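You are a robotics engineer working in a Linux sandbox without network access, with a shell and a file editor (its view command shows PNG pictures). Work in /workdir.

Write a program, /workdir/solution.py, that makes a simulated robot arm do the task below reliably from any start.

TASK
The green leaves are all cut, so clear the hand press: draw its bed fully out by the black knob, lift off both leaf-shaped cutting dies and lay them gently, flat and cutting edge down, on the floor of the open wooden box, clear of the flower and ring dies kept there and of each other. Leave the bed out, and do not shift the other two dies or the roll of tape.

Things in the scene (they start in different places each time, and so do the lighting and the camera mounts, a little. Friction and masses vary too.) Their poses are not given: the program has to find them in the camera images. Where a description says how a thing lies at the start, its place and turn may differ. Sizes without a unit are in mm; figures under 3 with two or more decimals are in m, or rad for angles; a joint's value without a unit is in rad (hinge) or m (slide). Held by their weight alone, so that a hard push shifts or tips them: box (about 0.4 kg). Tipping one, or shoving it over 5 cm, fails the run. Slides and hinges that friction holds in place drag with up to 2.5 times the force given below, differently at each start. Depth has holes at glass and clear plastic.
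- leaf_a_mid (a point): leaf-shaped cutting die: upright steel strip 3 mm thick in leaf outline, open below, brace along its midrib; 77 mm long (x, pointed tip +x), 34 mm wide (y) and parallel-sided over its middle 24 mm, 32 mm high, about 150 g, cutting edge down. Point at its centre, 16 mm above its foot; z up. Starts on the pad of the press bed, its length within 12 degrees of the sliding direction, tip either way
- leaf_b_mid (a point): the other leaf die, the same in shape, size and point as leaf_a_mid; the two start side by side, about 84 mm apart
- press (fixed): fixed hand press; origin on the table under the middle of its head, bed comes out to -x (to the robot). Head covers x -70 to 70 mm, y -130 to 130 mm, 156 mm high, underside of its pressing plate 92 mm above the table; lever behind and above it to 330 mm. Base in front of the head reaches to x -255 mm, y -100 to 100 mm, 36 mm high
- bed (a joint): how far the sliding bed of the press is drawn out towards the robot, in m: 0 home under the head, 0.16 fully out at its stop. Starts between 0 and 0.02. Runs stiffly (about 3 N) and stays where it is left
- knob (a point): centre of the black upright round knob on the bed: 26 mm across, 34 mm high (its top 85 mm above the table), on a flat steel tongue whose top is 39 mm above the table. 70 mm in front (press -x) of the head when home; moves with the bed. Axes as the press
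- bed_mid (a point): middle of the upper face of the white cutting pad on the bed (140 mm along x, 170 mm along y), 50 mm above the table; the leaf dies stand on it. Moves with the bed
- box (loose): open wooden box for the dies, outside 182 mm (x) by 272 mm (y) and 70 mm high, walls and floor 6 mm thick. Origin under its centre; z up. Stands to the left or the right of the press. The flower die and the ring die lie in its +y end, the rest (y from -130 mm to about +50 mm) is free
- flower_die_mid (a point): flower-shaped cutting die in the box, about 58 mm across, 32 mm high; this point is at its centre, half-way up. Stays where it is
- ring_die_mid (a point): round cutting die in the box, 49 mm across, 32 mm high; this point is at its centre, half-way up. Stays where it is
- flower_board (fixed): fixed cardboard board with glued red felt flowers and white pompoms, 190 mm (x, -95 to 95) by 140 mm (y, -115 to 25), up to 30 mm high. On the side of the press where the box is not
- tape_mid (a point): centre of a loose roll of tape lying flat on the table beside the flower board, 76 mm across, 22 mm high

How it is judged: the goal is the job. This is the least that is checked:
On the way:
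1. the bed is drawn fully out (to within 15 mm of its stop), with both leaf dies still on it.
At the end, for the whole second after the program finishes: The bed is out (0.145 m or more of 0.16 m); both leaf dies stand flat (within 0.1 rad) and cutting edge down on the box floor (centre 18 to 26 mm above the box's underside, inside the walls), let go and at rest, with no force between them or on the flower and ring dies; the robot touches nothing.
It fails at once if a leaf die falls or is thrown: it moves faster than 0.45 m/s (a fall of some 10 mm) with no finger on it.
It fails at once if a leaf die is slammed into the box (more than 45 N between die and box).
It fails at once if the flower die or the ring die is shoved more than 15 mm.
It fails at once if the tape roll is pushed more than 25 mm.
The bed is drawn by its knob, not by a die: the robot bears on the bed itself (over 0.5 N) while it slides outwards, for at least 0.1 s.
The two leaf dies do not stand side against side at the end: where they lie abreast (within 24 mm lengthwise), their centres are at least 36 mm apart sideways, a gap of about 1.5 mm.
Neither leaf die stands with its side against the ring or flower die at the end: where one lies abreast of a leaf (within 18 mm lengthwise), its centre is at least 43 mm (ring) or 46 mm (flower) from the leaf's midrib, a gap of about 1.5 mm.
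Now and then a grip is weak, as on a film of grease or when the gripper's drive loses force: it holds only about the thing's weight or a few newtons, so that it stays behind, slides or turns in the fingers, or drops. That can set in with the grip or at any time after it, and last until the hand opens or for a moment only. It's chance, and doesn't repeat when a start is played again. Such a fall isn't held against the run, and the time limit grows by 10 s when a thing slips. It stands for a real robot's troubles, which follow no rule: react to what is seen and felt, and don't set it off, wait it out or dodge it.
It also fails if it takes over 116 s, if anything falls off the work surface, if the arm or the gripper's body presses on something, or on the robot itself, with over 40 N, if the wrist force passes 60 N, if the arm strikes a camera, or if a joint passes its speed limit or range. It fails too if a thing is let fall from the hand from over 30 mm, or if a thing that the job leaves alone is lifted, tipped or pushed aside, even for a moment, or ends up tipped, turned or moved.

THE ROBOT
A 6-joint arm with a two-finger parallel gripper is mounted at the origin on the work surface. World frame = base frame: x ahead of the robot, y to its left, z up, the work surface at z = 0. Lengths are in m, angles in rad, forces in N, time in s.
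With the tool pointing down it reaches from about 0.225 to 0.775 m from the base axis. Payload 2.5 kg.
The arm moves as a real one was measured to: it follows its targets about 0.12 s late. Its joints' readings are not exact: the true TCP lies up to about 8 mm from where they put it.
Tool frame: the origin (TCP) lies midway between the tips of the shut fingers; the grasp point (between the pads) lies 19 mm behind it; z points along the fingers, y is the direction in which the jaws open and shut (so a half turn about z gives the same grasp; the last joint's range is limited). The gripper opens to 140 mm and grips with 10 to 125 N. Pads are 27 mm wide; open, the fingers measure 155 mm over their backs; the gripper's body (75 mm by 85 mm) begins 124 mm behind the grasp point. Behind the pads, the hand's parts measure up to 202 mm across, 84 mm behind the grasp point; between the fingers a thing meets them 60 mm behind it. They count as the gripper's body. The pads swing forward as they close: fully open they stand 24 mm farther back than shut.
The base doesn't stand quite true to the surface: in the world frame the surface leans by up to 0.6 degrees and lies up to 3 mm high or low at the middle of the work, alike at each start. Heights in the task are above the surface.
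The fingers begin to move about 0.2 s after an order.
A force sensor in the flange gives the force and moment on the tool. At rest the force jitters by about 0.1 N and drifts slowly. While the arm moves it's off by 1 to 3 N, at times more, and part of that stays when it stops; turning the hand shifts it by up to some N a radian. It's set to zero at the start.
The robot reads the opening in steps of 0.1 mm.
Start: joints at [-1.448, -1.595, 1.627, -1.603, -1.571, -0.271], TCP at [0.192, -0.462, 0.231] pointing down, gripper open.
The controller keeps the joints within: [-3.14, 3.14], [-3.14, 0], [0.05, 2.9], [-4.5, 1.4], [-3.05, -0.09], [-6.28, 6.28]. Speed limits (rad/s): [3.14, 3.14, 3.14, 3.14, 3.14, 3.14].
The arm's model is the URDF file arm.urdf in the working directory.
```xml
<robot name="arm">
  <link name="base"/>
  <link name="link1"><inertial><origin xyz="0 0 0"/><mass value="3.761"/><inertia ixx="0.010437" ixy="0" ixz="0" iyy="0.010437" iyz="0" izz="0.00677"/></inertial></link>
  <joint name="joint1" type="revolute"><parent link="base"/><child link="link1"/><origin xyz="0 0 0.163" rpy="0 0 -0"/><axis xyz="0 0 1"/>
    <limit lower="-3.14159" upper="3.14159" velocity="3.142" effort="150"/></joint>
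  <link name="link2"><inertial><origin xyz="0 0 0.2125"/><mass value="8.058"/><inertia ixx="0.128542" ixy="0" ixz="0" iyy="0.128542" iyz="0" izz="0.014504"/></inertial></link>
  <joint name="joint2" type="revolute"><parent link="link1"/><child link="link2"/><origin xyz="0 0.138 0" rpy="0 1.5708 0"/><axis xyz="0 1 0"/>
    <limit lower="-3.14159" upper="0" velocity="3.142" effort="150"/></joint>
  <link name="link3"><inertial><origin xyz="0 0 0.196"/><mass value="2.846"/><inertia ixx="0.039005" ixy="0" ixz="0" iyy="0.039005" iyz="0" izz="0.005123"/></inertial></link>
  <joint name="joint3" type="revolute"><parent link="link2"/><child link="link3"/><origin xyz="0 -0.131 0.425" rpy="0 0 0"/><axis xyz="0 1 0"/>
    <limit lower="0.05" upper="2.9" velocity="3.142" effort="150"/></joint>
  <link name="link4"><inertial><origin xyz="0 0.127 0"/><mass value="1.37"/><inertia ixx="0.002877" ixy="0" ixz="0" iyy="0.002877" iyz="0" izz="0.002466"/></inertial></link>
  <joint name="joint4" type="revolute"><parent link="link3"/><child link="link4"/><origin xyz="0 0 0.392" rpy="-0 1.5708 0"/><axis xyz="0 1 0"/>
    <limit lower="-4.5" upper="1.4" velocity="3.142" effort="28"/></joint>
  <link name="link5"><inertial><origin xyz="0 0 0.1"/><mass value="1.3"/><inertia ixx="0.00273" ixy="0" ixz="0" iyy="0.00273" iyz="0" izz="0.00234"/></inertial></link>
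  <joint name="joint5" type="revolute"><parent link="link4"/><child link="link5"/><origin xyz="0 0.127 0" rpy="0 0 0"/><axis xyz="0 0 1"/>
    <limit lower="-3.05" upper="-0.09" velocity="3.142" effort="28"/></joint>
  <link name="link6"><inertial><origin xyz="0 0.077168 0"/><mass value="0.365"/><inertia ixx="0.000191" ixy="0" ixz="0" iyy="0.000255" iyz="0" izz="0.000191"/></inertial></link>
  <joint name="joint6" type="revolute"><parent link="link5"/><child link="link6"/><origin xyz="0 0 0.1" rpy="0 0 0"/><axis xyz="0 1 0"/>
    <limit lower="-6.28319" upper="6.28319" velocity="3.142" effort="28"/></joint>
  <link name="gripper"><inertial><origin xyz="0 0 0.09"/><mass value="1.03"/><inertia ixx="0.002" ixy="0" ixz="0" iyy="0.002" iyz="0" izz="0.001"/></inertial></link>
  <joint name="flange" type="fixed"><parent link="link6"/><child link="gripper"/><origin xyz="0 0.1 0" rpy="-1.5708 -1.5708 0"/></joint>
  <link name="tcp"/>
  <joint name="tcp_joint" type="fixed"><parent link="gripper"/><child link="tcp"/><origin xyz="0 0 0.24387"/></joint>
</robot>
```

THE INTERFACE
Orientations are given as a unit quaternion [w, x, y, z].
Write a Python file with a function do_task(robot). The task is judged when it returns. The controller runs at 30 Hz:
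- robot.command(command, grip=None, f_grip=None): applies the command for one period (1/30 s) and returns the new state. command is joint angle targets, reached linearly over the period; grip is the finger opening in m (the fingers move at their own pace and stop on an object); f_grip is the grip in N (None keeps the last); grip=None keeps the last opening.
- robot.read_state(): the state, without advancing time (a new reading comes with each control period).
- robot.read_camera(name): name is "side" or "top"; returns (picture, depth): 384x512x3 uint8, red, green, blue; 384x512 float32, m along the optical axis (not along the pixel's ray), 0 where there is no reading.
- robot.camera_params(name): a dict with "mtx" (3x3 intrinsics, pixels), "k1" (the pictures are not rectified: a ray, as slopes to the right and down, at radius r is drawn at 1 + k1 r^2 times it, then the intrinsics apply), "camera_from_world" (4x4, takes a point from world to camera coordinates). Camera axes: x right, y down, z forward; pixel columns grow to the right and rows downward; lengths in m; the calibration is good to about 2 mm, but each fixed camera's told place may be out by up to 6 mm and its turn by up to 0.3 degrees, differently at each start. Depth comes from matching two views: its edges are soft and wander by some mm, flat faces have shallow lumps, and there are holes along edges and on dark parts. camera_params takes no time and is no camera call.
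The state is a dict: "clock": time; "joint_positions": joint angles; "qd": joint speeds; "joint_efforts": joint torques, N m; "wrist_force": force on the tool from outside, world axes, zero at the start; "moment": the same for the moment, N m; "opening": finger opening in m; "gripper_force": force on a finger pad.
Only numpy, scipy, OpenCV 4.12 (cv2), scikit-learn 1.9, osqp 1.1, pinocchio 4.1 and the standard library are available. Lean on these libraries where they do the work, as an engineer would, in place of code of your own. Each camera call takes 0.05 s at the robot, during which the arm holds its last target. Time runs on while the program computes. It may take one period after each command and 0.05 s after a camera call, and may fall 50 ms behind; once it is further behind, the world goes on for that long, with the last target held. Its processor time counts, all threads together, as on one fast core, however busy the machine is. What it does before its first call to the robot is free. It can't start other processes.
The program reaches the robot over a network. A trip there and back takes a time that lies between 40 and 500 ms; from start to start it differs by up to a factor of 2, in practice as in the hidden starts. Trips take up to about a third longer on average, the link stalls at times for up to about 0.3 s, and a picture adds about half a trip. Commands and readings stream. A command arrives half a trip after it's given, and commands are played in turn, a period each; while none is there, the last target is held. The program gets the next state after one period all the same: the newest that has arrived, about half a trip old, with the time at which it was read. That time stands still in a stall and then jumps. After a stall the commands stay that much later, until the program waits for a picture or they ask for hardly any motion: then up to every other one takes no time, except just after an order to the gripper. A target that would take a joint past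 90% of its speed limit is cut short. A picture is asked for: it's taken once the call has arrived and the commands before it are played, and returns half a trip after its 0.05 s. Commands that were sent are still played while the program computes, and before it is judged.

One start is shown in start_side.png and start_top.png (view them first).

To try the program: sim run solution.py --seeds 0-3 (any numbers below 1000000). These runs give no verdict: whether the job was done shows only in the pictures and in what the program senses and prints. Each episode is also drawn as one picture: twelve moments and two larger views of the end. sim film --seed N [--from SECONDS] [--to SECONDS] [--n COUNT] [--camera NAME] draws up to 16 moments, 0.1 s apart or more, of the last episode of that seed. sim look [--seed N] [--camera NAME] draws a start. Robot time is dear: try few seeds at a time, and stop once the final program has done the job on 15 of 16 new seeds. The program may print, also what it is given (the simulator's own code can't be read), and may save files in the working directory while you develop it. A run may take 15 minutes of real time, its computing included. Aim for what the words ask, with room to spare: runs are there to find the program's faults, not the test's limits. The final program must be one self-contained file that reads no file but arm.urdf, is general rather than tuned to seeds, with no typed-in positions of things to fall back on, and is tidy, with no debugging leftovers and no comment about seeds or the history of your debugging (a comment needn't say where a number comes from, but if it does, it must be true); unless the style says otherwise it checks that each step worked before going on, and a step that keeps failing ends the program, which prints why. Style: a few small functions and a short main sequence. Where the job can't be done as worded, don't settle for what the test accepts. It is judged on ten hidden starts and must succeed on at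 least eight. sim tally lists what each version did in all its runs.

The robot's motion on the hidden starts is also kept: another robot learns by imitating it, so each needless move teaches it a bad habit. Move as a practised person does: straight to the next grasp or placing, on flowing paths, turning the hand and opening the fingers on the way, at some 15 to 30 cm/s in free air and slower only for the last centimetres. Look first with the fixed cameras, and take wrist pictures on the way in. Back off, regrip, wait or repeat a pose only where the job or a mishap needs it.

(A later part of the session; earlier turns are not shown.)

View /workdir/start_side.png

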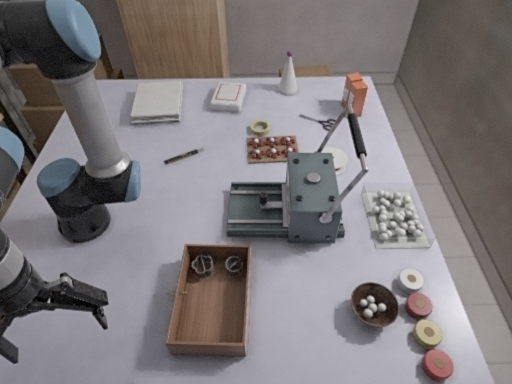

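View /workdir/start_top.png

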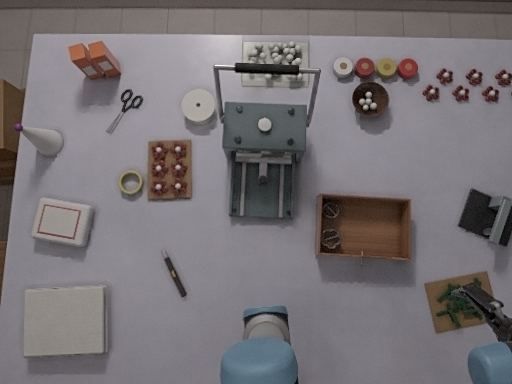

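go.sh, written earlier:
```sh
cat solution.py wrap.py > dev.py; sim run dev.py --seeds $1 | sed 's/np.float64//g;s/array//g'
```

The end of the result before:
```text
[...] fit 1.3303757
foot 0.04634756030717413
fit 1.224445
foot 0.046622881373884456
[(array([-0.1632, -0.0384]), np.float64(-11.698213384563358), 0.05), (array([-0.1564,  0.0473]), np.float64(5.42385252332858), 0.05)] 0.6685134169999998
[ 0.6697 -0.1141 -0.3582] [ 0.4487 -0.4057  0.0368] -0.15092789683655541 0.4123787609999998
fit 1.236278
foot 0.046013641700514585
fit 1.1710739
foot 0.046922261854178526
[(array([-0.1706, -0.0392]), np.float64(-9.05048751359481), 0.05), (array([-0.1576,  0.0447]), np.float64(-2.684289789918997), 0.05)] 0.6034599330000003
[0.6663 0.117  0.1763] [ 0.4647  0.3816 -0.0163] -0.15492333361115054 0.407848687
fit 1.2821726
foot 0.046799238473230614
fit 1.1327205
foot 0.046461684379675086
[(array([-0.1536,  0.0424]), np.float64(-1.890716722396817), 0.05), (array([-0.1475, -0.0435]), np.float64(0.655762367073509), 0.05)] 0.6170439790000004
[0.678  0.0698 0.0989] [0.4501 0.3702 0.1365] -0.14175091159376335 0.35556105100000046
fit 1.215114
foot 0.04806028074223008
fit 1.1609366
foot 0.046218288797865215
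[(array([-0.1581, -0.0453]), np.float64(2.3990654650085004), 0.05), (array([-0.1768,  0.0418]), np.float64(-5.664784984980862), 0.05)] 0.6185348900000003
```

```bash
cd /workdir; bash go.sh 0-3
```

```text
seed 0: ran (24.98 s, 0.99 s of it while the program computed)
  peaks (forces smoothed over 0.04 s; joint_speed as a share of its limit): {'wrist_N': 22.39, 'joint_speed': 0.59}
  printed:
    pull -0.0007659823314009362 7.515228815312265 True [-0.2988 -0.0009]
    fit 1.3412926
    foot 0.047447004966106585
    fit 1.3310246
    foot 0.046779463775359686
    [ 0.6419 -0.0721 -0.3268] [ 0.4341 -0.3796 -0.1023] [(([-0.1548,  0.0453]), (0.07238088180162022), 0.05), (([-0.1626, -0.0386]), (-0.24867776525678842), 0.05)]
    grip 0.033748
    place True 0.0005727210935543986 -0.001099999999999995 0.033748
    grip 0.033605
    place True 0.000657995462816828 -0.0010999999999999985 0.033462
    fit 1.3345453
    foot 0.002948233308333631
    fit 1.3019499
    foot 0.003425385754641748
    [(([-0.0039, -0.0068]), (-0.03105083154687238), 0.006), (([-0.0043, -0.0734]), (-0.001421201917242751), 0.006)]
    d/r01ed8844_0.pkl
seed 1: ran (23.97 s, 1.08 s of it while the program computed)
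  peaks (forces smoothed over 0.04 s; joint_speed as a share of its limit): {'wrist_N': 22.34, 'joint_speed': 0.48}
  printed:
    pull 0.0016712169726286418 1.5254973076431344 True [-0.2981  0.0018]
    fit 1.2574927
    foot 0.04691962040780295
    fit 1.2393186
    foot 0.04708562667279609
    [0.6663 0.117  0.1756] [ 0.4647  0.3817 -0.0196] [(([-0.1478, -0.0437]), (0.041800587209300855), 0.05), (([-0.1507,  0.0435]), (0.07883762424633789), 0.05)]
    grip 0.03432
    place True -0.0004147971081796646 -0.002099999999999996 0.03432
    grip 0.033319
    place True -0.00041141787286387566 -0.0020999999999999942 0.033319
    fit 1.0922266
    foot 0.0047483907210877155
    fit 1.037746
    foot 0.0038633251678300076
    [(([0.0001, 0.0016]), (-0.0766876083862836), 0.006), (([ 0.0025, -0.0637]), (0.019608687910012697), 0.006)]
    d/r033f8205_0.pkl
seed 2: ran (26.67 s, 0.91 s of it while the program computed)
  peaks (forces smoothed over 0.04 s; joint_speed as a share of its limit): {'wrist_N': 22.14, 'joint_speed': 0.6}
  printed:
    pull -0.0033059115682016363 1.8105856786688266 True [-0.3037 -0.0036]
    fit 1.2797235
    foot 0.04541428854060334
    fit 1.1631484
    foot 0.04701910025579864
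    [ 0.6695 -0.1141 -0.3589] [ 0.4489 -0.406   0.0367] [(([-0.1716, -0.0399]), (-0.1795557811068138), 0.05), (([-0.1582,  0.0438]), (-0.15733355888459155), 0.05)]
    grip 0.033605
    place True 0.00038281021400049173 -0.0016999999999999984 0.033605
    grip 0.033176000000000004
    place True 0.0008164022652317297 -0.0011000000000000003 0.033176000000000004
    fit 1.0013586
    foot 0.0030372016915051203
    fit 0.9899966
    foot 0.0028839128908139597
    [(([-0.0052, -0.0078]), (-0.036667244623101294), 0.006), (([-0.0016, -0.074 ]), (-0.036667244623101294), 0.006)]
    d/r013c21de_0.pkl
seed 3: ran (15.34 s, 0.92 s of it while the program computed)
  peaks (forces smoothed over 0.04 s; joint_speed as a share of its limit): {'wrist_N': 23.32, 'joint_speed': 0.49}
  printed:
    pull 0.0025714948363376976 3.8541353256913644 True [-0.3025  0.0024]
    fit 1.2196208
    foot 0.04806915513940717
    fit 1.0884781
    foot 0.04670205995584645
    [0.6781 0.0697 0.0982] [0.4501 0.3699 0.1353] [(([-0.1589, -0.0459]), (0.04258620225646917), 0.05), (([-0.1767,  0.0438]), (-0.09815453848427155), 0.05)]
    grip 0.033319
    The die is not in the hand; looking for it.
    fit 1.2481598
    foot 0.04790623339717116
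    fit 1.0413865
    foot 0.047153225523344916
    [(([ 0.0243, -0.3672]), (0.012843621291647206), 0.05), (([ 0.0125, -0.2761]), (-0.05382304537501943), 0.05)]
    d/r028aa7ad_0.pkl
seed 0 drawn, picture: /workdir/pics/film_14_0.png
seed 1 drawn, picture: /workdir/pics/film_14_1.png
seed 2 drawn, picture: /workdir/pics/film_14_2.png
seed 3 drawn, picture: /workdir/pics/film_14_3.png
4 run
```

View /workdir/pics/film_14_2.png

```bash
cd /workdir; cat > lg.py <<'E'
import pickle,sys,numpy as np,pinocchio as pin
np.set_printoptions(precision=2,suppress=True,linewidth=200)
m=pin.buildModelFromUrdf('arm.urdf');D=m.createData();t=m.getFrameId('tcp')
def fk(q): pin.framesForwardKinematics(m,D,np.array(q));return D.oMf[t].translation*1e3
par,pics,log=pickle.load(open(sys.argv[1],'rb'));a,b,k=float(sys.argv[2]),float(sys.argv[3]),int(sys.argv[4])
for q,g,f,s in log[::k]:
    if a<=s['clock']<=b: print('%.2f'%s['clock'],fk(q),g,fk(s['joint_positions']),s['wrist_force'],s['moment'],'%.1f %.1f'%(s['opening']*1e3,s['gripper_force']))
E
python3 lg.py d/r028aa7ad_0.pkl 3.5 14 3; echo; python3 lg.py d/r013c21de_0.pkl 14.5 18 2
```

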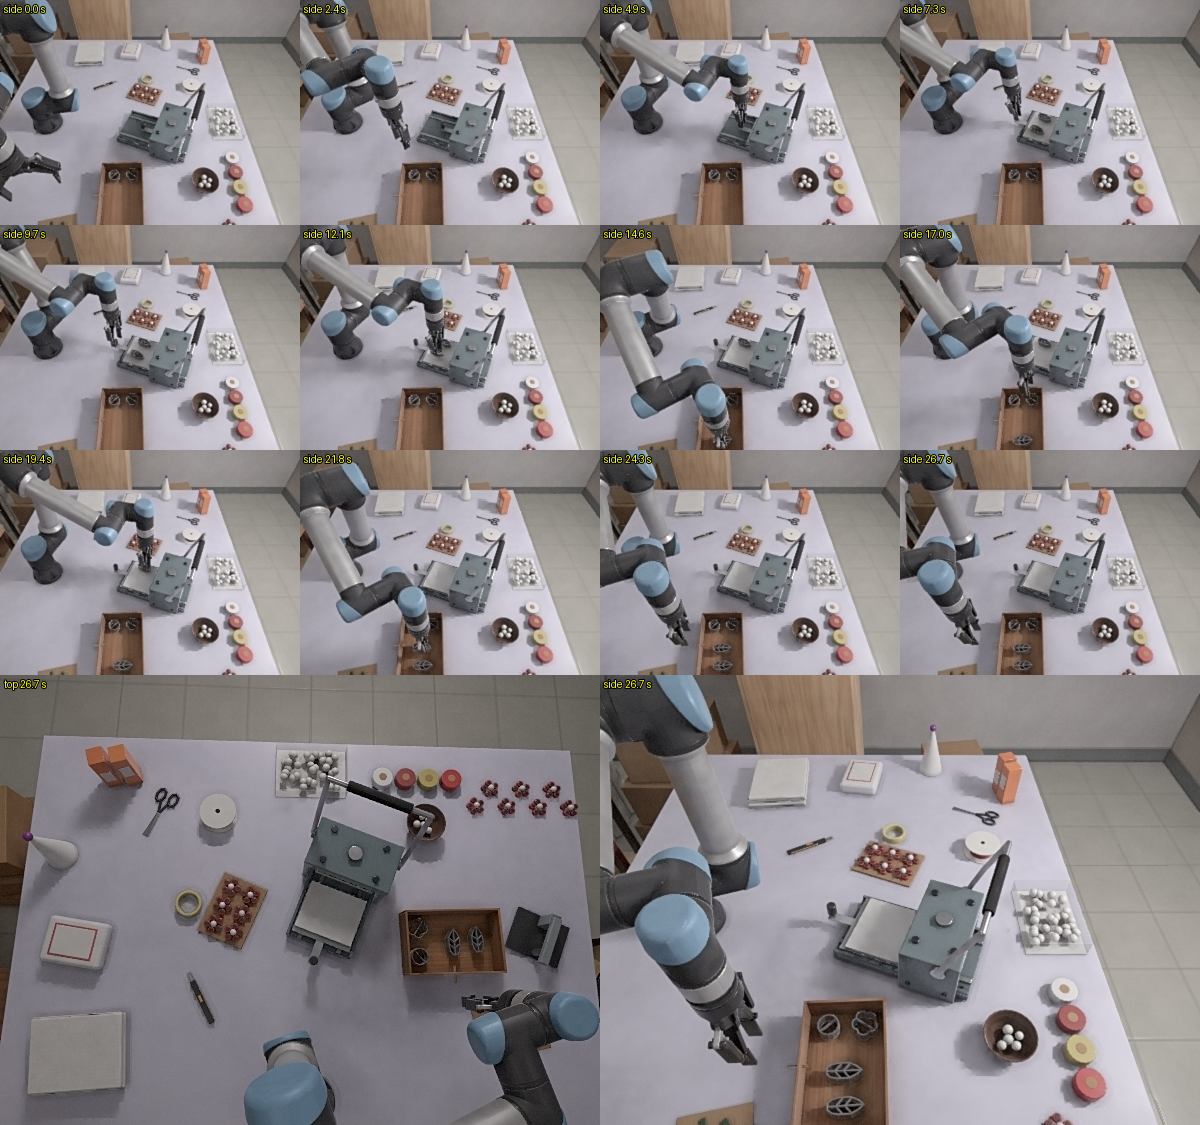

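```text
3.51 [536.5   55.79  66.58] 0.06 [530.88  54.27 101.86] [ 0.   -1.03 -0.09] [ 0.02 -0.08  0.02] 60.1 0.0
3.61 [536.5   55.79  58.63] 0.06 [534.97  55.49  87.38] [-0.42 -1.57 -0.84] [-0.02 -0.04  0.01] 60.1 0.0
3.70 [536.5   55.79  54.81] 0.06 [536.13  55.73  77.04] [-0.16 -1.65 -0.39] [-0.03  0.    0.01] 60.1 0.0
3.81 [536.5   55.79  54.14] 0.06 [536.41  55.78  66.45] [ 0.26 -1.01 -0.22] [-0.04  0.02  0.01] 60.1 0.0
3.91 [536.5   55.79  54.14] 0.0 [536.38  55.8   59.11] [-0.17 -1.11 -0.66] [-0.04  0.02  0.02] 60.1 0.0
4.00 [536.5   55.79  54.14] 0.0 [536.38  55.79  55.58] [ 0.15 -1.68 -0.24] [-0.04  0.02  0.01] 60.1 0.0
4.11 [536.5   55.79  54.14] 0.0 [536.42  55.79  54.34] [-0.52 -1.82  0.2 ] [-0.03  0.02  0.02] 60.1 0.0
4.20 [536.5   55.79  54.14] 0.0 [536.47  55.79  54.17] [-0.18 -1.98  0.35] [-0.03  0.02  0.02] 59.1 0.0
4.31 [536.5   55.79  54.14] 0.0 [536.5   55.79  54.14] [-0.39 -2.06  0.17] [-0.04  0.02  0.02] 33.5 0.0
4.41 [536.2   56.27  54.14] 0.0 [536.33  58.2   54.36] [-4.77 15.24  7.93] [5.84 1.43 0.05] 25.3 12.4
4.48 [532.78  56.67  54.16] 0.0 [536.33  58.21  54.36] [-4.63 14.69  8.3 ] [5.72 1.41 0.05] 25.3 12.4
4.61 [523.09  56.18  54.22] 0.0 [536.31  58.26  54.36] [-3.78 13.64  7.79] [5.42 1.17 0.04] 25.3 12.3
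4.71 [508.93  55.11  54.3 ] 0.0 [535.76  58.36  54.41] [ 3.18 11.3   1.62] [ 4.39 -1.    0.04] 25.3 11.9
4.79 [493.98  53.88  54.39] 0.0 [532.48  58.08  54.38] [4.53 8.4  0.8 ] [ 3.47 -1.24  0.05] 25.3 11.9
4.90 [479.04  52.58  54.48] 0.0 [522.9   57.21  54.45] [ 4.39  6.05 -0.38] [ 2.63 -1.44  0.06] 25.3 11.9
5.00 [464.1   51.23  54.56] 0.0 [509.63  55.93  54.57] [ 4.7   3.36 -1.11] [ 1.97 -1.39  0.06] 25.3 11.9
5.11 [449.16  49.84  54.65] 0.0 [493.78  54.36  54.69] [ 4.73  0.85 -1.02] [ 1.43 -1.4   0.07] 25.3 11.9
5.19 [434.23  48.42  54.74] 0.0 [481.39  53.13  54.79] [ 4.68  1.29 -0.22] [ 1.1  -1.43  0.07] 25.3 12.0
5.30 [419.38  46.98  54.83] 0.0 [465.24  51.51  54.92] [ 5.06 -0.28 -1.6 ] [ 0.76 -1.47  0.08] 25.3 12.0
5.39 [405.97  45.66  54.91] 0.0 [451.55  50.14  55.02] [ 4.91 -0.8  -0.68] [ 0.53 -1.48  0.08] 25.3 12.0
5.50 [396.13  44.68  54.97] 0.0 [435.39  48.5   55.13] [ 4.64 -1.76 -1.95] [ 0.34 -1.51  0.08] 25.3 12.1
5.60 [389.41  44.    55.01] 0.0 [420.73  47.02  55.23] [ 4.65 -2.35 -1.01] [ 0.17 -1.42  0.08] 25.3 12.1
5.70 [384.44  43.48  55.03] 0.0 [407.68  45.69  55.31] [ 3.66 -1.58  0.34] [ 0.03 -1.27  0.08] 25.3 12.2
5.81 [381.86  43.19  55.05] 0.0 [397.12  44.61  55.38] [ 3.88 -2.75  0.81] [-0.02 -1.21  0.08] 25.3 12.3
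5.91 [381.32  43.1   55.05] 0.0 [390.24  43.91  55.42] [ 2.95 -2.42  0.54] [-0.02 -1.19  0.08] 25.3 12.3
6.00 [381.31  43.09  55.05] 0.0 [385.76  43.45  55.45] [ 2.84 -2.35  1.39] [ 0.   -1.12  0.08] 25.3 12.4
6.11 [381.17  43.08  55.05] 0.0 [383.03  43.13  55.52] [ 3.52 -2.03  3.3 ] [ 0.08 -1.08  0.08] 25.3 12.4
6.21 [380.79  43.04  55.06] 0.0 [382.27  43.04  55.54] [ 3.77 -2.46  3.65] [ 0.1  -1.11  0.08] 25.3 12.5
6.31 [380.22  42.98  55.06] 0.0 [382.05  43.02  55.53] [ 3.99 -1.88  3.93] [ 0.13 -1.14  0.08] 25.3 12.5
6.41 [379.62  42.92  55.06] 0.0 [381.82  42.99  55.54] [ 4.44 -1.56  3.63] [ 0.14 -1.15  0.08] 25.3 12.5
6.49 [379.03  42.87  55.07] 0.0 [381.54  42.96  55.54] [ 4.16 -2.04  3.79] [ 0.14 -1.16  0.08] 25.3 12.5
6.60 [378.43  42.81  55.07] 0.0 [380.99  42.9   55.54] [ 3.9  -1.68  4.35] [ 0.13 -1.16  0.07] 25.3 12.5
6.68 [377.83  42.75  55.07] 0.0 [380.51  42.86  55.54] [ 3.59 -1.63  4.  ] [ 0.13 -1.15  0.08] 25.3 12.5
6.81 [377.24  42.69  55.08] 0.0 [379.77  42.78  55.55] [ 3.83 -1.59  4.06] [ 0.13 -1.15  0.08] 25.3 12.5
6.91 [376.64  42.63  55.08] 0.0 [379.17  42.72  55.55] [ 3.78 -2.26  3.81] [ 0.12 -1.15  0.08] 25.3 12.5
7.01 [376.04  42.57  55.09] 0.0 [378.57  42.66  55.55] [ 3.72 -2.38  3.4 ] [ 0.11 -1.15  0.08] 25.3 12.5
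7.11 [375.44  42.51  55.09] 0.0 [377.98  42.6   55.56] [ 3.66 -2.58  3.62] [ 0.09 -1.15  0.09] 25.3 12.5
7.21 [374.85  42.45  55.09] 0.0 [377.38  42.54  55.57] [ 4.02 -2.14  3.61] [ 0.1  -1.15  0.09] 25.3 12.5
7.31 [374.25  42.4   55.1 ] 0.0 [376.99  42.51  55.6 ] [ 8.96 -2.79 -2.37] [ 0.11 -2.85  0.09] 25.3 12.1
7.41 [373.65  42.34  55.1 ] 0.0 [376.84  42.5   55.65] [14.97 -2.22 -7.72] [ 0.07 -4.88  0.08] 25.2 12.0
7.50 [373.65  42.34  55.1 ] 0.06 [376.67  42.46  55.72] [ 20.01  -1.95 -11.63] [ 0.15 -6.45  0.04] 25.2 12.1
7.60 [373.65  42.34  55.1 ] 0.06 [376.43  42.42  55.8 ] [ 20.97  -1.63 -10.89] [ 0.24 -6.86  0.05] 25.2 12.1
7.70 [373.65  42.34  55.1 ] 0.06 [376.09  42.39  55.9 ] [21.48 -1.18 -9.76] [ 0.34 -7.    0.04] 25.2 12.1
7.80 [373.65  42.34  55.1 ] 0.06 [375.96  42.37  55.96] [21.7  -1.29 -9.89] [ 0.37 -7.04  0.04] 25.2 12.1
8.88 [373.65  42.34  55.16] 0.06 [373.65  42.34  55.1 ] [ 0.19 -2.22 -0.41] [-0.03  0.01  0.02] 60.1 0.0
8.98 [373.65  42.34  57.6 ] 0.06 [373.65  42.33  55.1 ] [ 0.37 -2.02 -0.48] [-0.03  0.    0.02] 60.1 0.0
9.08 [373.65  42.34  67.6 ] 0.06 [373.65  42.34  55.11] [ 0.39 -1.69 -0.62] [-0.03  0.    0.01] 60.1 0.0
9.19 [374.22  42.59  84.71] 0.06 [373.56  42.36  55.78] [-0.01 -2.07 -0.95] [-0.04  0.    0.02] 60.1 0.0
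9.29 [380.42  45.4   99.8 ] 0.06 [373.45  42.38  60.15] [-0.61 -1.78 -1.54] [-0.03  0.01  0.02] 60.1 0.0
9.37 [397.38  53.08 106.5 ] 0.06 [373.43  42.42  67.58] [-0.96 -1.86 -2.09] [-0.05  0.03  0.02] 60.1 0.0
9.49 [421.65  64.08 107.46] 0.06 [375.74  43.2   86.76] [-1.09 -2.41  0.11] [-0.09  0.14  0.01] 60.1 0.0
9.59 [447.16  75.64 107.46] 0.06 [384.54  46.96  99.75] [-2.57 -2.91  0.98] [-0.11  0.21  0.02] 60.1 0.0
9.69 [471.72  86.77 106.74] 0.06 [402.29  54.82 106.02] [-1.75 -3.2   0.97] [-0.09  0.15  0.02] 60.1 0.0
9.79 [489.69  94.91 101.05] 0.06 [425.52  65.34 107.67] [-1.57 -1.46 -0.11] [-0.06  0.04  0.02] 60.1 0.0
9.89 [496.9   98.17  88.78] 0.06 [450.39  76.64 107.8 ] [-0.04 -2.46 -0.22] [-0.04 -0.01  0.02] 60.1 0.0
9.97 [497.75  98.56  75.6 ] 0.06 [469.97  85.53 106.51] [ 0.35 -1.7  -0.88] [ 0.02 -0.12  0.02] 60.1 0.0
10.09 [497.75  98.56  65.63] 0.06 [489.23  94.4   98.65] [ 0.96 -1.09  0.39] [ 0.04 -0.17  0.01] 60.1 0.0
10.19 [497.75  98.56  59.55] 0.06 [495.74  97.57  86.57] [ 0.14 -1.14 -0.41] [ 0.01 -0.09  0.01] 60.1 0.0
10.28 [497.75  98.56  57.59] 0.06 [497.26  98.35  75.44] [-0.34 -2.6   0.21] [-0.03 -0.01  0.02] 60.1 0.0
10.38 [497.75  98.56  57.45] 0.0 [497.55  98.53  65.9 ] [-0.61 -1.39 -1.03] [-0.03  0.01  0.01] 60.1 0.0
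10.47 [497.75  98.56  57.45] 0.0 [497.57  98.56  60.52] [-0.92 -2.28 -0.95] [-0.05  0.02  0.02] 60.1 0.0
10.57 [497.75  98.56  57.45] 0.0 [497.63  98.56  58.09] [-0.54 -1.37 -0.57] [-0.04  0.03  0.01] 60.1 0.0
10.69 [497.75  98.56  57.45] 0.0 [497.7   98.56  57.52] [-0.22 -1.82 -0.15] [-0.03  0.01  0.01] 60.1 0.0
10.79 [497.75  98.56  57.45] 0.0 [497.74  98.56  57.47] [-0.46 -1.44 -0.5 ] [-0.04  0.01  0.02] 48.0 0.0
10.88 [497.75  98.56  57.51] 0.0 [497.9   98.58  57.62] [ 0.06 -1.95  2.13] [ 0.04 -0.01  0.01] 33.3 12.7
10.99 [497.75  98.56  59.95] 0.0 [497.89  98.57  57.61] [-0.2  -1.67  1.74] [0.06 0.02 0.02] 33.3 12.7
11.08 [497.75  98.56  69.95] 0.0 [497.87  98.6   57.58] [ 0.43 -1.29  0.86] [ 0.12 -0.08  0.01] 33.3 12.6
11.19 [497.6   99.41  86.9 ] 0.0 [497.66  98.6   57.96] [-0.02 -0.88 -1.37] [ 0.06 -0.03  0.01] 33.3 12.3
11.29 [496.28 106.95 101.37] 0.0 [497.65  98.6   60.74] [-0.74 -1.44 -2.12] [ 0.05 -0.    0.01] 33.3 11.8
11.39 [492.92 126.12 107.46] 0.0 [497.37  98.59  66.97] [-0.62 -2.58 -3.08] [-0.11  0.03  0.01] 33.3 11.8
11.49 [488.27 152.61 108.26] 0.0 [497.5   99.27  80.88] [-0.85 -2.69 -1.15] [-0.13 -0.01  0.01] 19.4 0.0
11.57 [484.74 172.74 108.26] 0.0 [497.17 103.26  93.6 ] [-0.67 -2.68  0.32] [-0.22 -0.01  0.02] 0.1 0.0
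11.68 [483.53 179.65 108.26] 0.0 [494.78 118.22 104.21] [-0.01 -3.35 -0.25] [-0.23 -0.02  0.01] 0.0 0.0
11.79 [483.12 182.02 108.26] 0.0 [490.39 143.27 107.63] [-1.1  -1.86 -0.74] [-0.01  0.01  0.02] 0.0 0.0
11.88 [482.61 182.39 108.3 ] 0.0 [486.92 162.01 108.16] [ 0.03 -0.57 -0.38] [0.18 0.06 0.03] 0.0 0.0
11.98 [476.65 182.39 109.01] 0.0 [484.34 175.55 108.27] [-0.03 -0.83 -1.16] [0.09 0.04 0.02] 0.0 0.0
12.09 [459.09 182.39 111.36] 0.0 [483.33 180.7  108.26] [ 0.09 -1.83 -0.74] [0.02 0.01 0.02] 0.0 0.0
12.17 [433.03 182.39 115.09] 0.0 [482.56 181.9  108.29] [ 0.77 -2.29 -0.93] [-0.02 -0.07  0.01] 0.0 0.0
12.28 [405.34 182.39 119.18] 0.0 [475.78 182.26 109.01] [ 1.33 -1.59 -0.13] [-0.04 -0.21  0.02] 0.0 0.0
12.39 [377.64 182.39 123.27] 0.0 [457.78 182.31 111.5 ] [ 1.33 -0.79 -0.4 ] [-0.04 -0.14  0.01] 0.0 0.0
12.48 [349.94 182.39 127.37] 0.0 [435.47 182.38 114.88] [ 1.03 -1.64 -0.84] [-0.04 -0.05  0.01] 0.0 0.0
12.58 [322.32 182.39 131.45] 0.0 [408.53 182.44 119.03] [ 0.17 -1.79 -1.49] [-0.04 -0.01  0.02] 0.0 0.0
12.69 [297.85 182.39 135.06] 0.0 [378.66 182.48 123.53] [-0.22 -0.95  0.15] [-0.05  0.02  0.01] 0.0 0.0
12.77 [283.7  182.39 137.15] 0.0 [357.89 182.49 126.62] [ 0.09 -2.09 -0.32] [-0.04  0.02  0.  ] 0.0 0.0
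12.88 [280.11 182.39 137.68] 0.0 [328.14 182.51 131.03] [-0.25 -1.99 -0.77] [-0.04  0.06  0.02] 0.0 0.0

14.51 [ 450.32 -479.07   15.53] 0.0 [ 450.26 -478.98   16.98] [-1.89 -0.25 -0.95] [ 0.01 -0.01  0.02] 33.6 12.9
14.57 [ 450.32 -479.07   15.13] 0.0 [ 450.27 -478.98   16.79] [-1.87 -0.24 -0.56] [ 0.01 -0.01  0.03] 33.6 12.9
14.64 [ 450.32 -479.07   14.73] 0.0 [ 450.27 -478.98   16.5 ] [-1.74  0.26 -0.69] [ 0.02 -0.01  0.02] 33.6 12.9
14.69 [ 450.32 -479.07   14.33] 0.0 [ 450.27 -478.98   16.24] [-1.55 -0.19 -0.91] [ 0.01 -0.01  0.02] 33.6 12.9
14.77 [ 450.32 -479.07   13.93] 0.0 [ 450.26 -478.98   15.81] [-1.76 -0.16 -0.68] [0.04 0.01 0.03] 33.6 12.9
14.84 [ 450.32 -479.07   13.53] 0.0 [ 450.35 -479.11   15.61] [-2.66  0.21  4.24] [0.35 0.18 0.04] 33.6 13.4
14.90 [ 450.32 -479.07   13.53] 0.048 [ 450.44 -479.25   15.53] [-2.79  0.95  7.5 ] [0.52 0.27 0.05] 33.6 13.6
14.97 [ 450.32 -479.07   13.53] 0.048 [ 450.54 -479.39   15.47] [-3.18  0.86 10.07] [0.68 0.36 0.05] 33.6 13.8
15.04 [ 450.32 -479.07   13.53] 0.048 [ 450.63 -479.53   15.38] [-3.69  1.71 13.49] [0.84 0.45 0.05] 33.6 14.0
15.08 [ 450.32 -479.07   13.53] 0.048 [ 450.69 -479.63   15.33] [-4.14  1.6  12.98] [0.71 0.52 0.07] 33.6 14.0
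15.17 [ 450.32 -479.07   13.53] 0.048 [ 450.69 -479.82   15.11] [-4.8   1.99 16.47] [0.84 0.7  0.08] 33.6 14.0
15.23 [ 450.32 -479.07   13.53] 0.048 [ 450.7  -479.87   15.07] [-4.73  1.69 16.66] [0.85 0.75 0.08] 33.6 13.9
15.31 [ 450.32 -479.07   13.53] 0.048 [ 450.67 -479.75   14.86] [-2.14 -0.11  0.6 ] [-0.01  0.01  0.03] 37.6 0.0
15.33 [ 450.32 -479.07   13.53] 0.048 [ 450.5  -479.41   14.32] [-2.57  0.37  0.33] [0.03 0.01 0.03] 43.5 0.0
15.42 [ 450.32 -479.07   13.87] 0.06 [ 450.32 -479.08   13.63] [-1.55 -0.4   0.52] [ 0.02 -0.    0.02] 48.0 0.0
15.49 [ 450.32 -479.07   16.03] 0.06 [ 450.32 -479.07   13.56] [-1.66 -0.31  1.21] [ 0.02 -0.01  0.03] 48.0 0.0
15.56 [ 450.32 -479.07   21.68] 0.06 [ 450.31 -479.07   13.53] [-2.05 -0.33  0.79] [0.02 0.   0.03] 48.0 0.0
15.64 [ 450.32 -479.07   31.27] 0.06 [ 450.31 -479.07   13.53] [-1.83 -0.27  1.13] [ 0.01 -0.01  0.03] 48.0 0.0
15.71 [ 450.32 -479.07   43.59] 0.06 [ 450.32 -479.06   13.57] [-1.48 -0.38  0.65] [ 0.01 -0.    0.02] 48.0 0.0
15.77 [ 450.32 -479.07   56.86] 0.06 [ 450.27 -479.     13.9 ] [-1.63  0.43  0.66] [ 0.   -0.01  0.03] 48.0 0.0
15.83 [ 450.32 -479.07   70.2 ] 0.06 [ 450.21 -478.92   15.63] [-1.79 -0.04 -0.51] [-0.   -0.01  0.02] 50.3 0.0
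15.89 [ 450.34 -478.88   83.4 ] 0.06 [ 450.16 -478.83   19.34] [-1.55 -0.26 -0.98] [-0.   -0.01  0.02] 59.6 0.0
15.97 [ 450.51 -477.06   95.43] 0.06 [ 450.15 -478.84   27.98] [-1.01 -1.35 -1.32] [ 0.   -0.02  0.03] 60.1 0.0
16.03 [ 451.06 -471.15  104.52] 0.06 [ 450.23 -478.95   38.82] [-1.95 -1.13 -0.53] [ 0.   -0.01  0.04] 60.1 0.0
16.10 [ 452.14 -459.77  109.68] 0.06 [ 450.33 -479.08   51.32] [-2.38  0.31 -0.61] [-0.01 -0.02  0.03] 60.1 0.0
16.17 [ 453.64 -443.78  111.55] 0.06 [ 450.4  -479.16   64.43] [-2.28 -0.49 -0.87] [-0.01 -0.01  0.02] 60.1 0.0
16.23 [ 455.36 -425.57  111.81] 0.06 [ 450.48 -478.92   77.53] [-0.84 -1.76  0.11] [-0.07  0.    0.03] 60.1 0.0
16.31 [ 457.11 -406.98  111.81] 0.06 [ 450.64 -477.05   91.14] [-1.81 -0.88  1.46] [-0.15  0.01  0.04] 60.1 0.0
16.37 [ 458.86 -388.4   111.81] 0.06 [ 451.05 -472.72   99.7 ] [-1.91 -2.55  1.26] [-0.22  0.02  0.03] 60.1 0.0
16.43 [ 460.61 -369.81  111.81] 0.06 [ 451.78 -464.81  105.69] [-1.62 -2.    0.99] [-0.21  0.02  0.03] 60.1 0.0
16.50 [ 462.36 -351.23  111.81] 0.06 [ 453.29 -449.64  109.87] [-1.35 -2.28 -0.01] [-0.13  0.02  0.02] 60.1 0.0
16.57 [ 464.11 -332.64  111.81] 0.06 [ 455.11 -430.66  111.33] [-2.02 -2.21 -0.01] [-0.04 -0.01  0.04] 60.1 0.0
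16.62 [ 465.86 -314.06  111.81] 0.06 [ 456.42 -417.13  111.67] [-2.44 -0.49 -0.61] [-0.02 -0.01  0.03] 60.1 0.0
16.71 [ 467.61 -295.48  111.81] 0.06 [ 458.62 -394.1   111.88] [-2.97 -1.22 -0.64] [-0.01 -0.    0.02] 60.1 0.0
16.76 [ 469.36 -276.89  111.81] 0.06 [ 459.94 -380.18  111.91] [-3.37 -1.87  0.45] [-0.   -0.    0.03] 60.1 0.0
16.79 [ 471.11 -258.31  111.81] 0.06 [ 460.83 -370.9   111.93] [-2.25 -1.48 -0.42] [-0.   -0.    0.03] 60.1 0.0
16.79 [ 472.91 -239.73  111.81] 0.06 [ 460.83 -370.9   111.93] [-2.25 -1.48 -0.42] [-0.   -0.    0.03] 60.1 0.0
16.96 [ 475.12 -221.24  111.81] 0.06 [ 465.22 -324.43  111.94] [-1.39  0.19 -0.35] [0.   0.   0.03] 60.1 0.0
17.04 [ 478.25 -202.95  111.81] 0.06 [ 467.04 -304.78  111.98] [-1.81  2.11  0.36] [ 0.44 -0.06  0.02] 60.1 0.0
17.11 [ 482.58 -184.9   111.81] 0.06 [ 467.63 -297.76  112.05] [-2.27 -2.03 -0.1 ] [-0.26  0.03  0.04] 60.1 0.0
17.16 [ 487.87 -167.05  111.81] 0.06 [ 468.21 -290.71  111.92] [-3.47 -2.84  0.79] [-0.28  0.04  0.03] 60.1 0.0
17.24 [ 493.6  -149.29  111.81] 0.06 [ 469.99 -271.95  111.77] [-1.91 -0.87  0.36] [-0.08 -0.    0.03] 60.1 0.0
17.29 [ 499.4  -131.55  111.81] 0.06 [ 471.3  -258.83  111.79] [-1.94 -0.53  0.01] [-0.04  0.    0.02] 60.1 0.0
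17.38 [ 505.2  -113.81  111.81] 0.06 [ 473.77 -236.08  111.83] [-2.42  0.93  0.22] [-0.    0.01  0.03] 60.1 0.0
17.43 [511.   -96.07 111.81] 0.06 [ 476.   -220.06  111.86] [-2.79 -0.65 -0.91] [-0.    0.03  0.03] 60.1 0.0
17.51 [516.8  -78.32 111.81] 0.06 [ 479.87 -199.61  111.89] [-2.23 -0.56 -1.  ] [0.   0.04 0.03] 60.1 0.0
17.57 [522.58 -60.66 111.75] 0.06 [ 483.75 -183.87  111.89] [-1.75  0.07 -0.09] [0.   0.03 0.03] 60.1 0.0
17.62 [527.94 -44.25 110.75] 0.06 [ 488.25 -168.28  111.92] [-2.33 -1.14  1.  ] [-0.    0.01  0.02] 60.1 0.0
17.70 [532.11 -31.48 107.07] 0.06 [ 494.45 -148.27  111.88] [-2.15 -1.15 -0.98] [ 0.   -0.    0.02] 60.1 0.0
17.77 [534.58 -23.94 100.06] 0.06 [ 500.88 -128.31  111.86] [-2.74 -1.28 -0.94] [ 0.   -0.01  0.03] 60.1 0.0
17.83 [535.52 -21.05  91.  ] 0.06 [ 505.93 -112.8   111.85] [-1.86  0.09  0.13] [ 0.01 -0.01  0.03] 60.1 0.0
17.90 [535.67 -20.6   82.08] 0.06 [511.71 -95.06 111.8 ] [-2.98 -1.12  0.2 ] [ 0.   -0.01  0.03] 60.1 0.0
17.97 [535.67 -20.6   74.61] 0.06 [517.5  -77.37 111.8 ] [-2.38 -0.3  -0.11] [ 0.02 -0.02  0.02] 60.1 0.0
```

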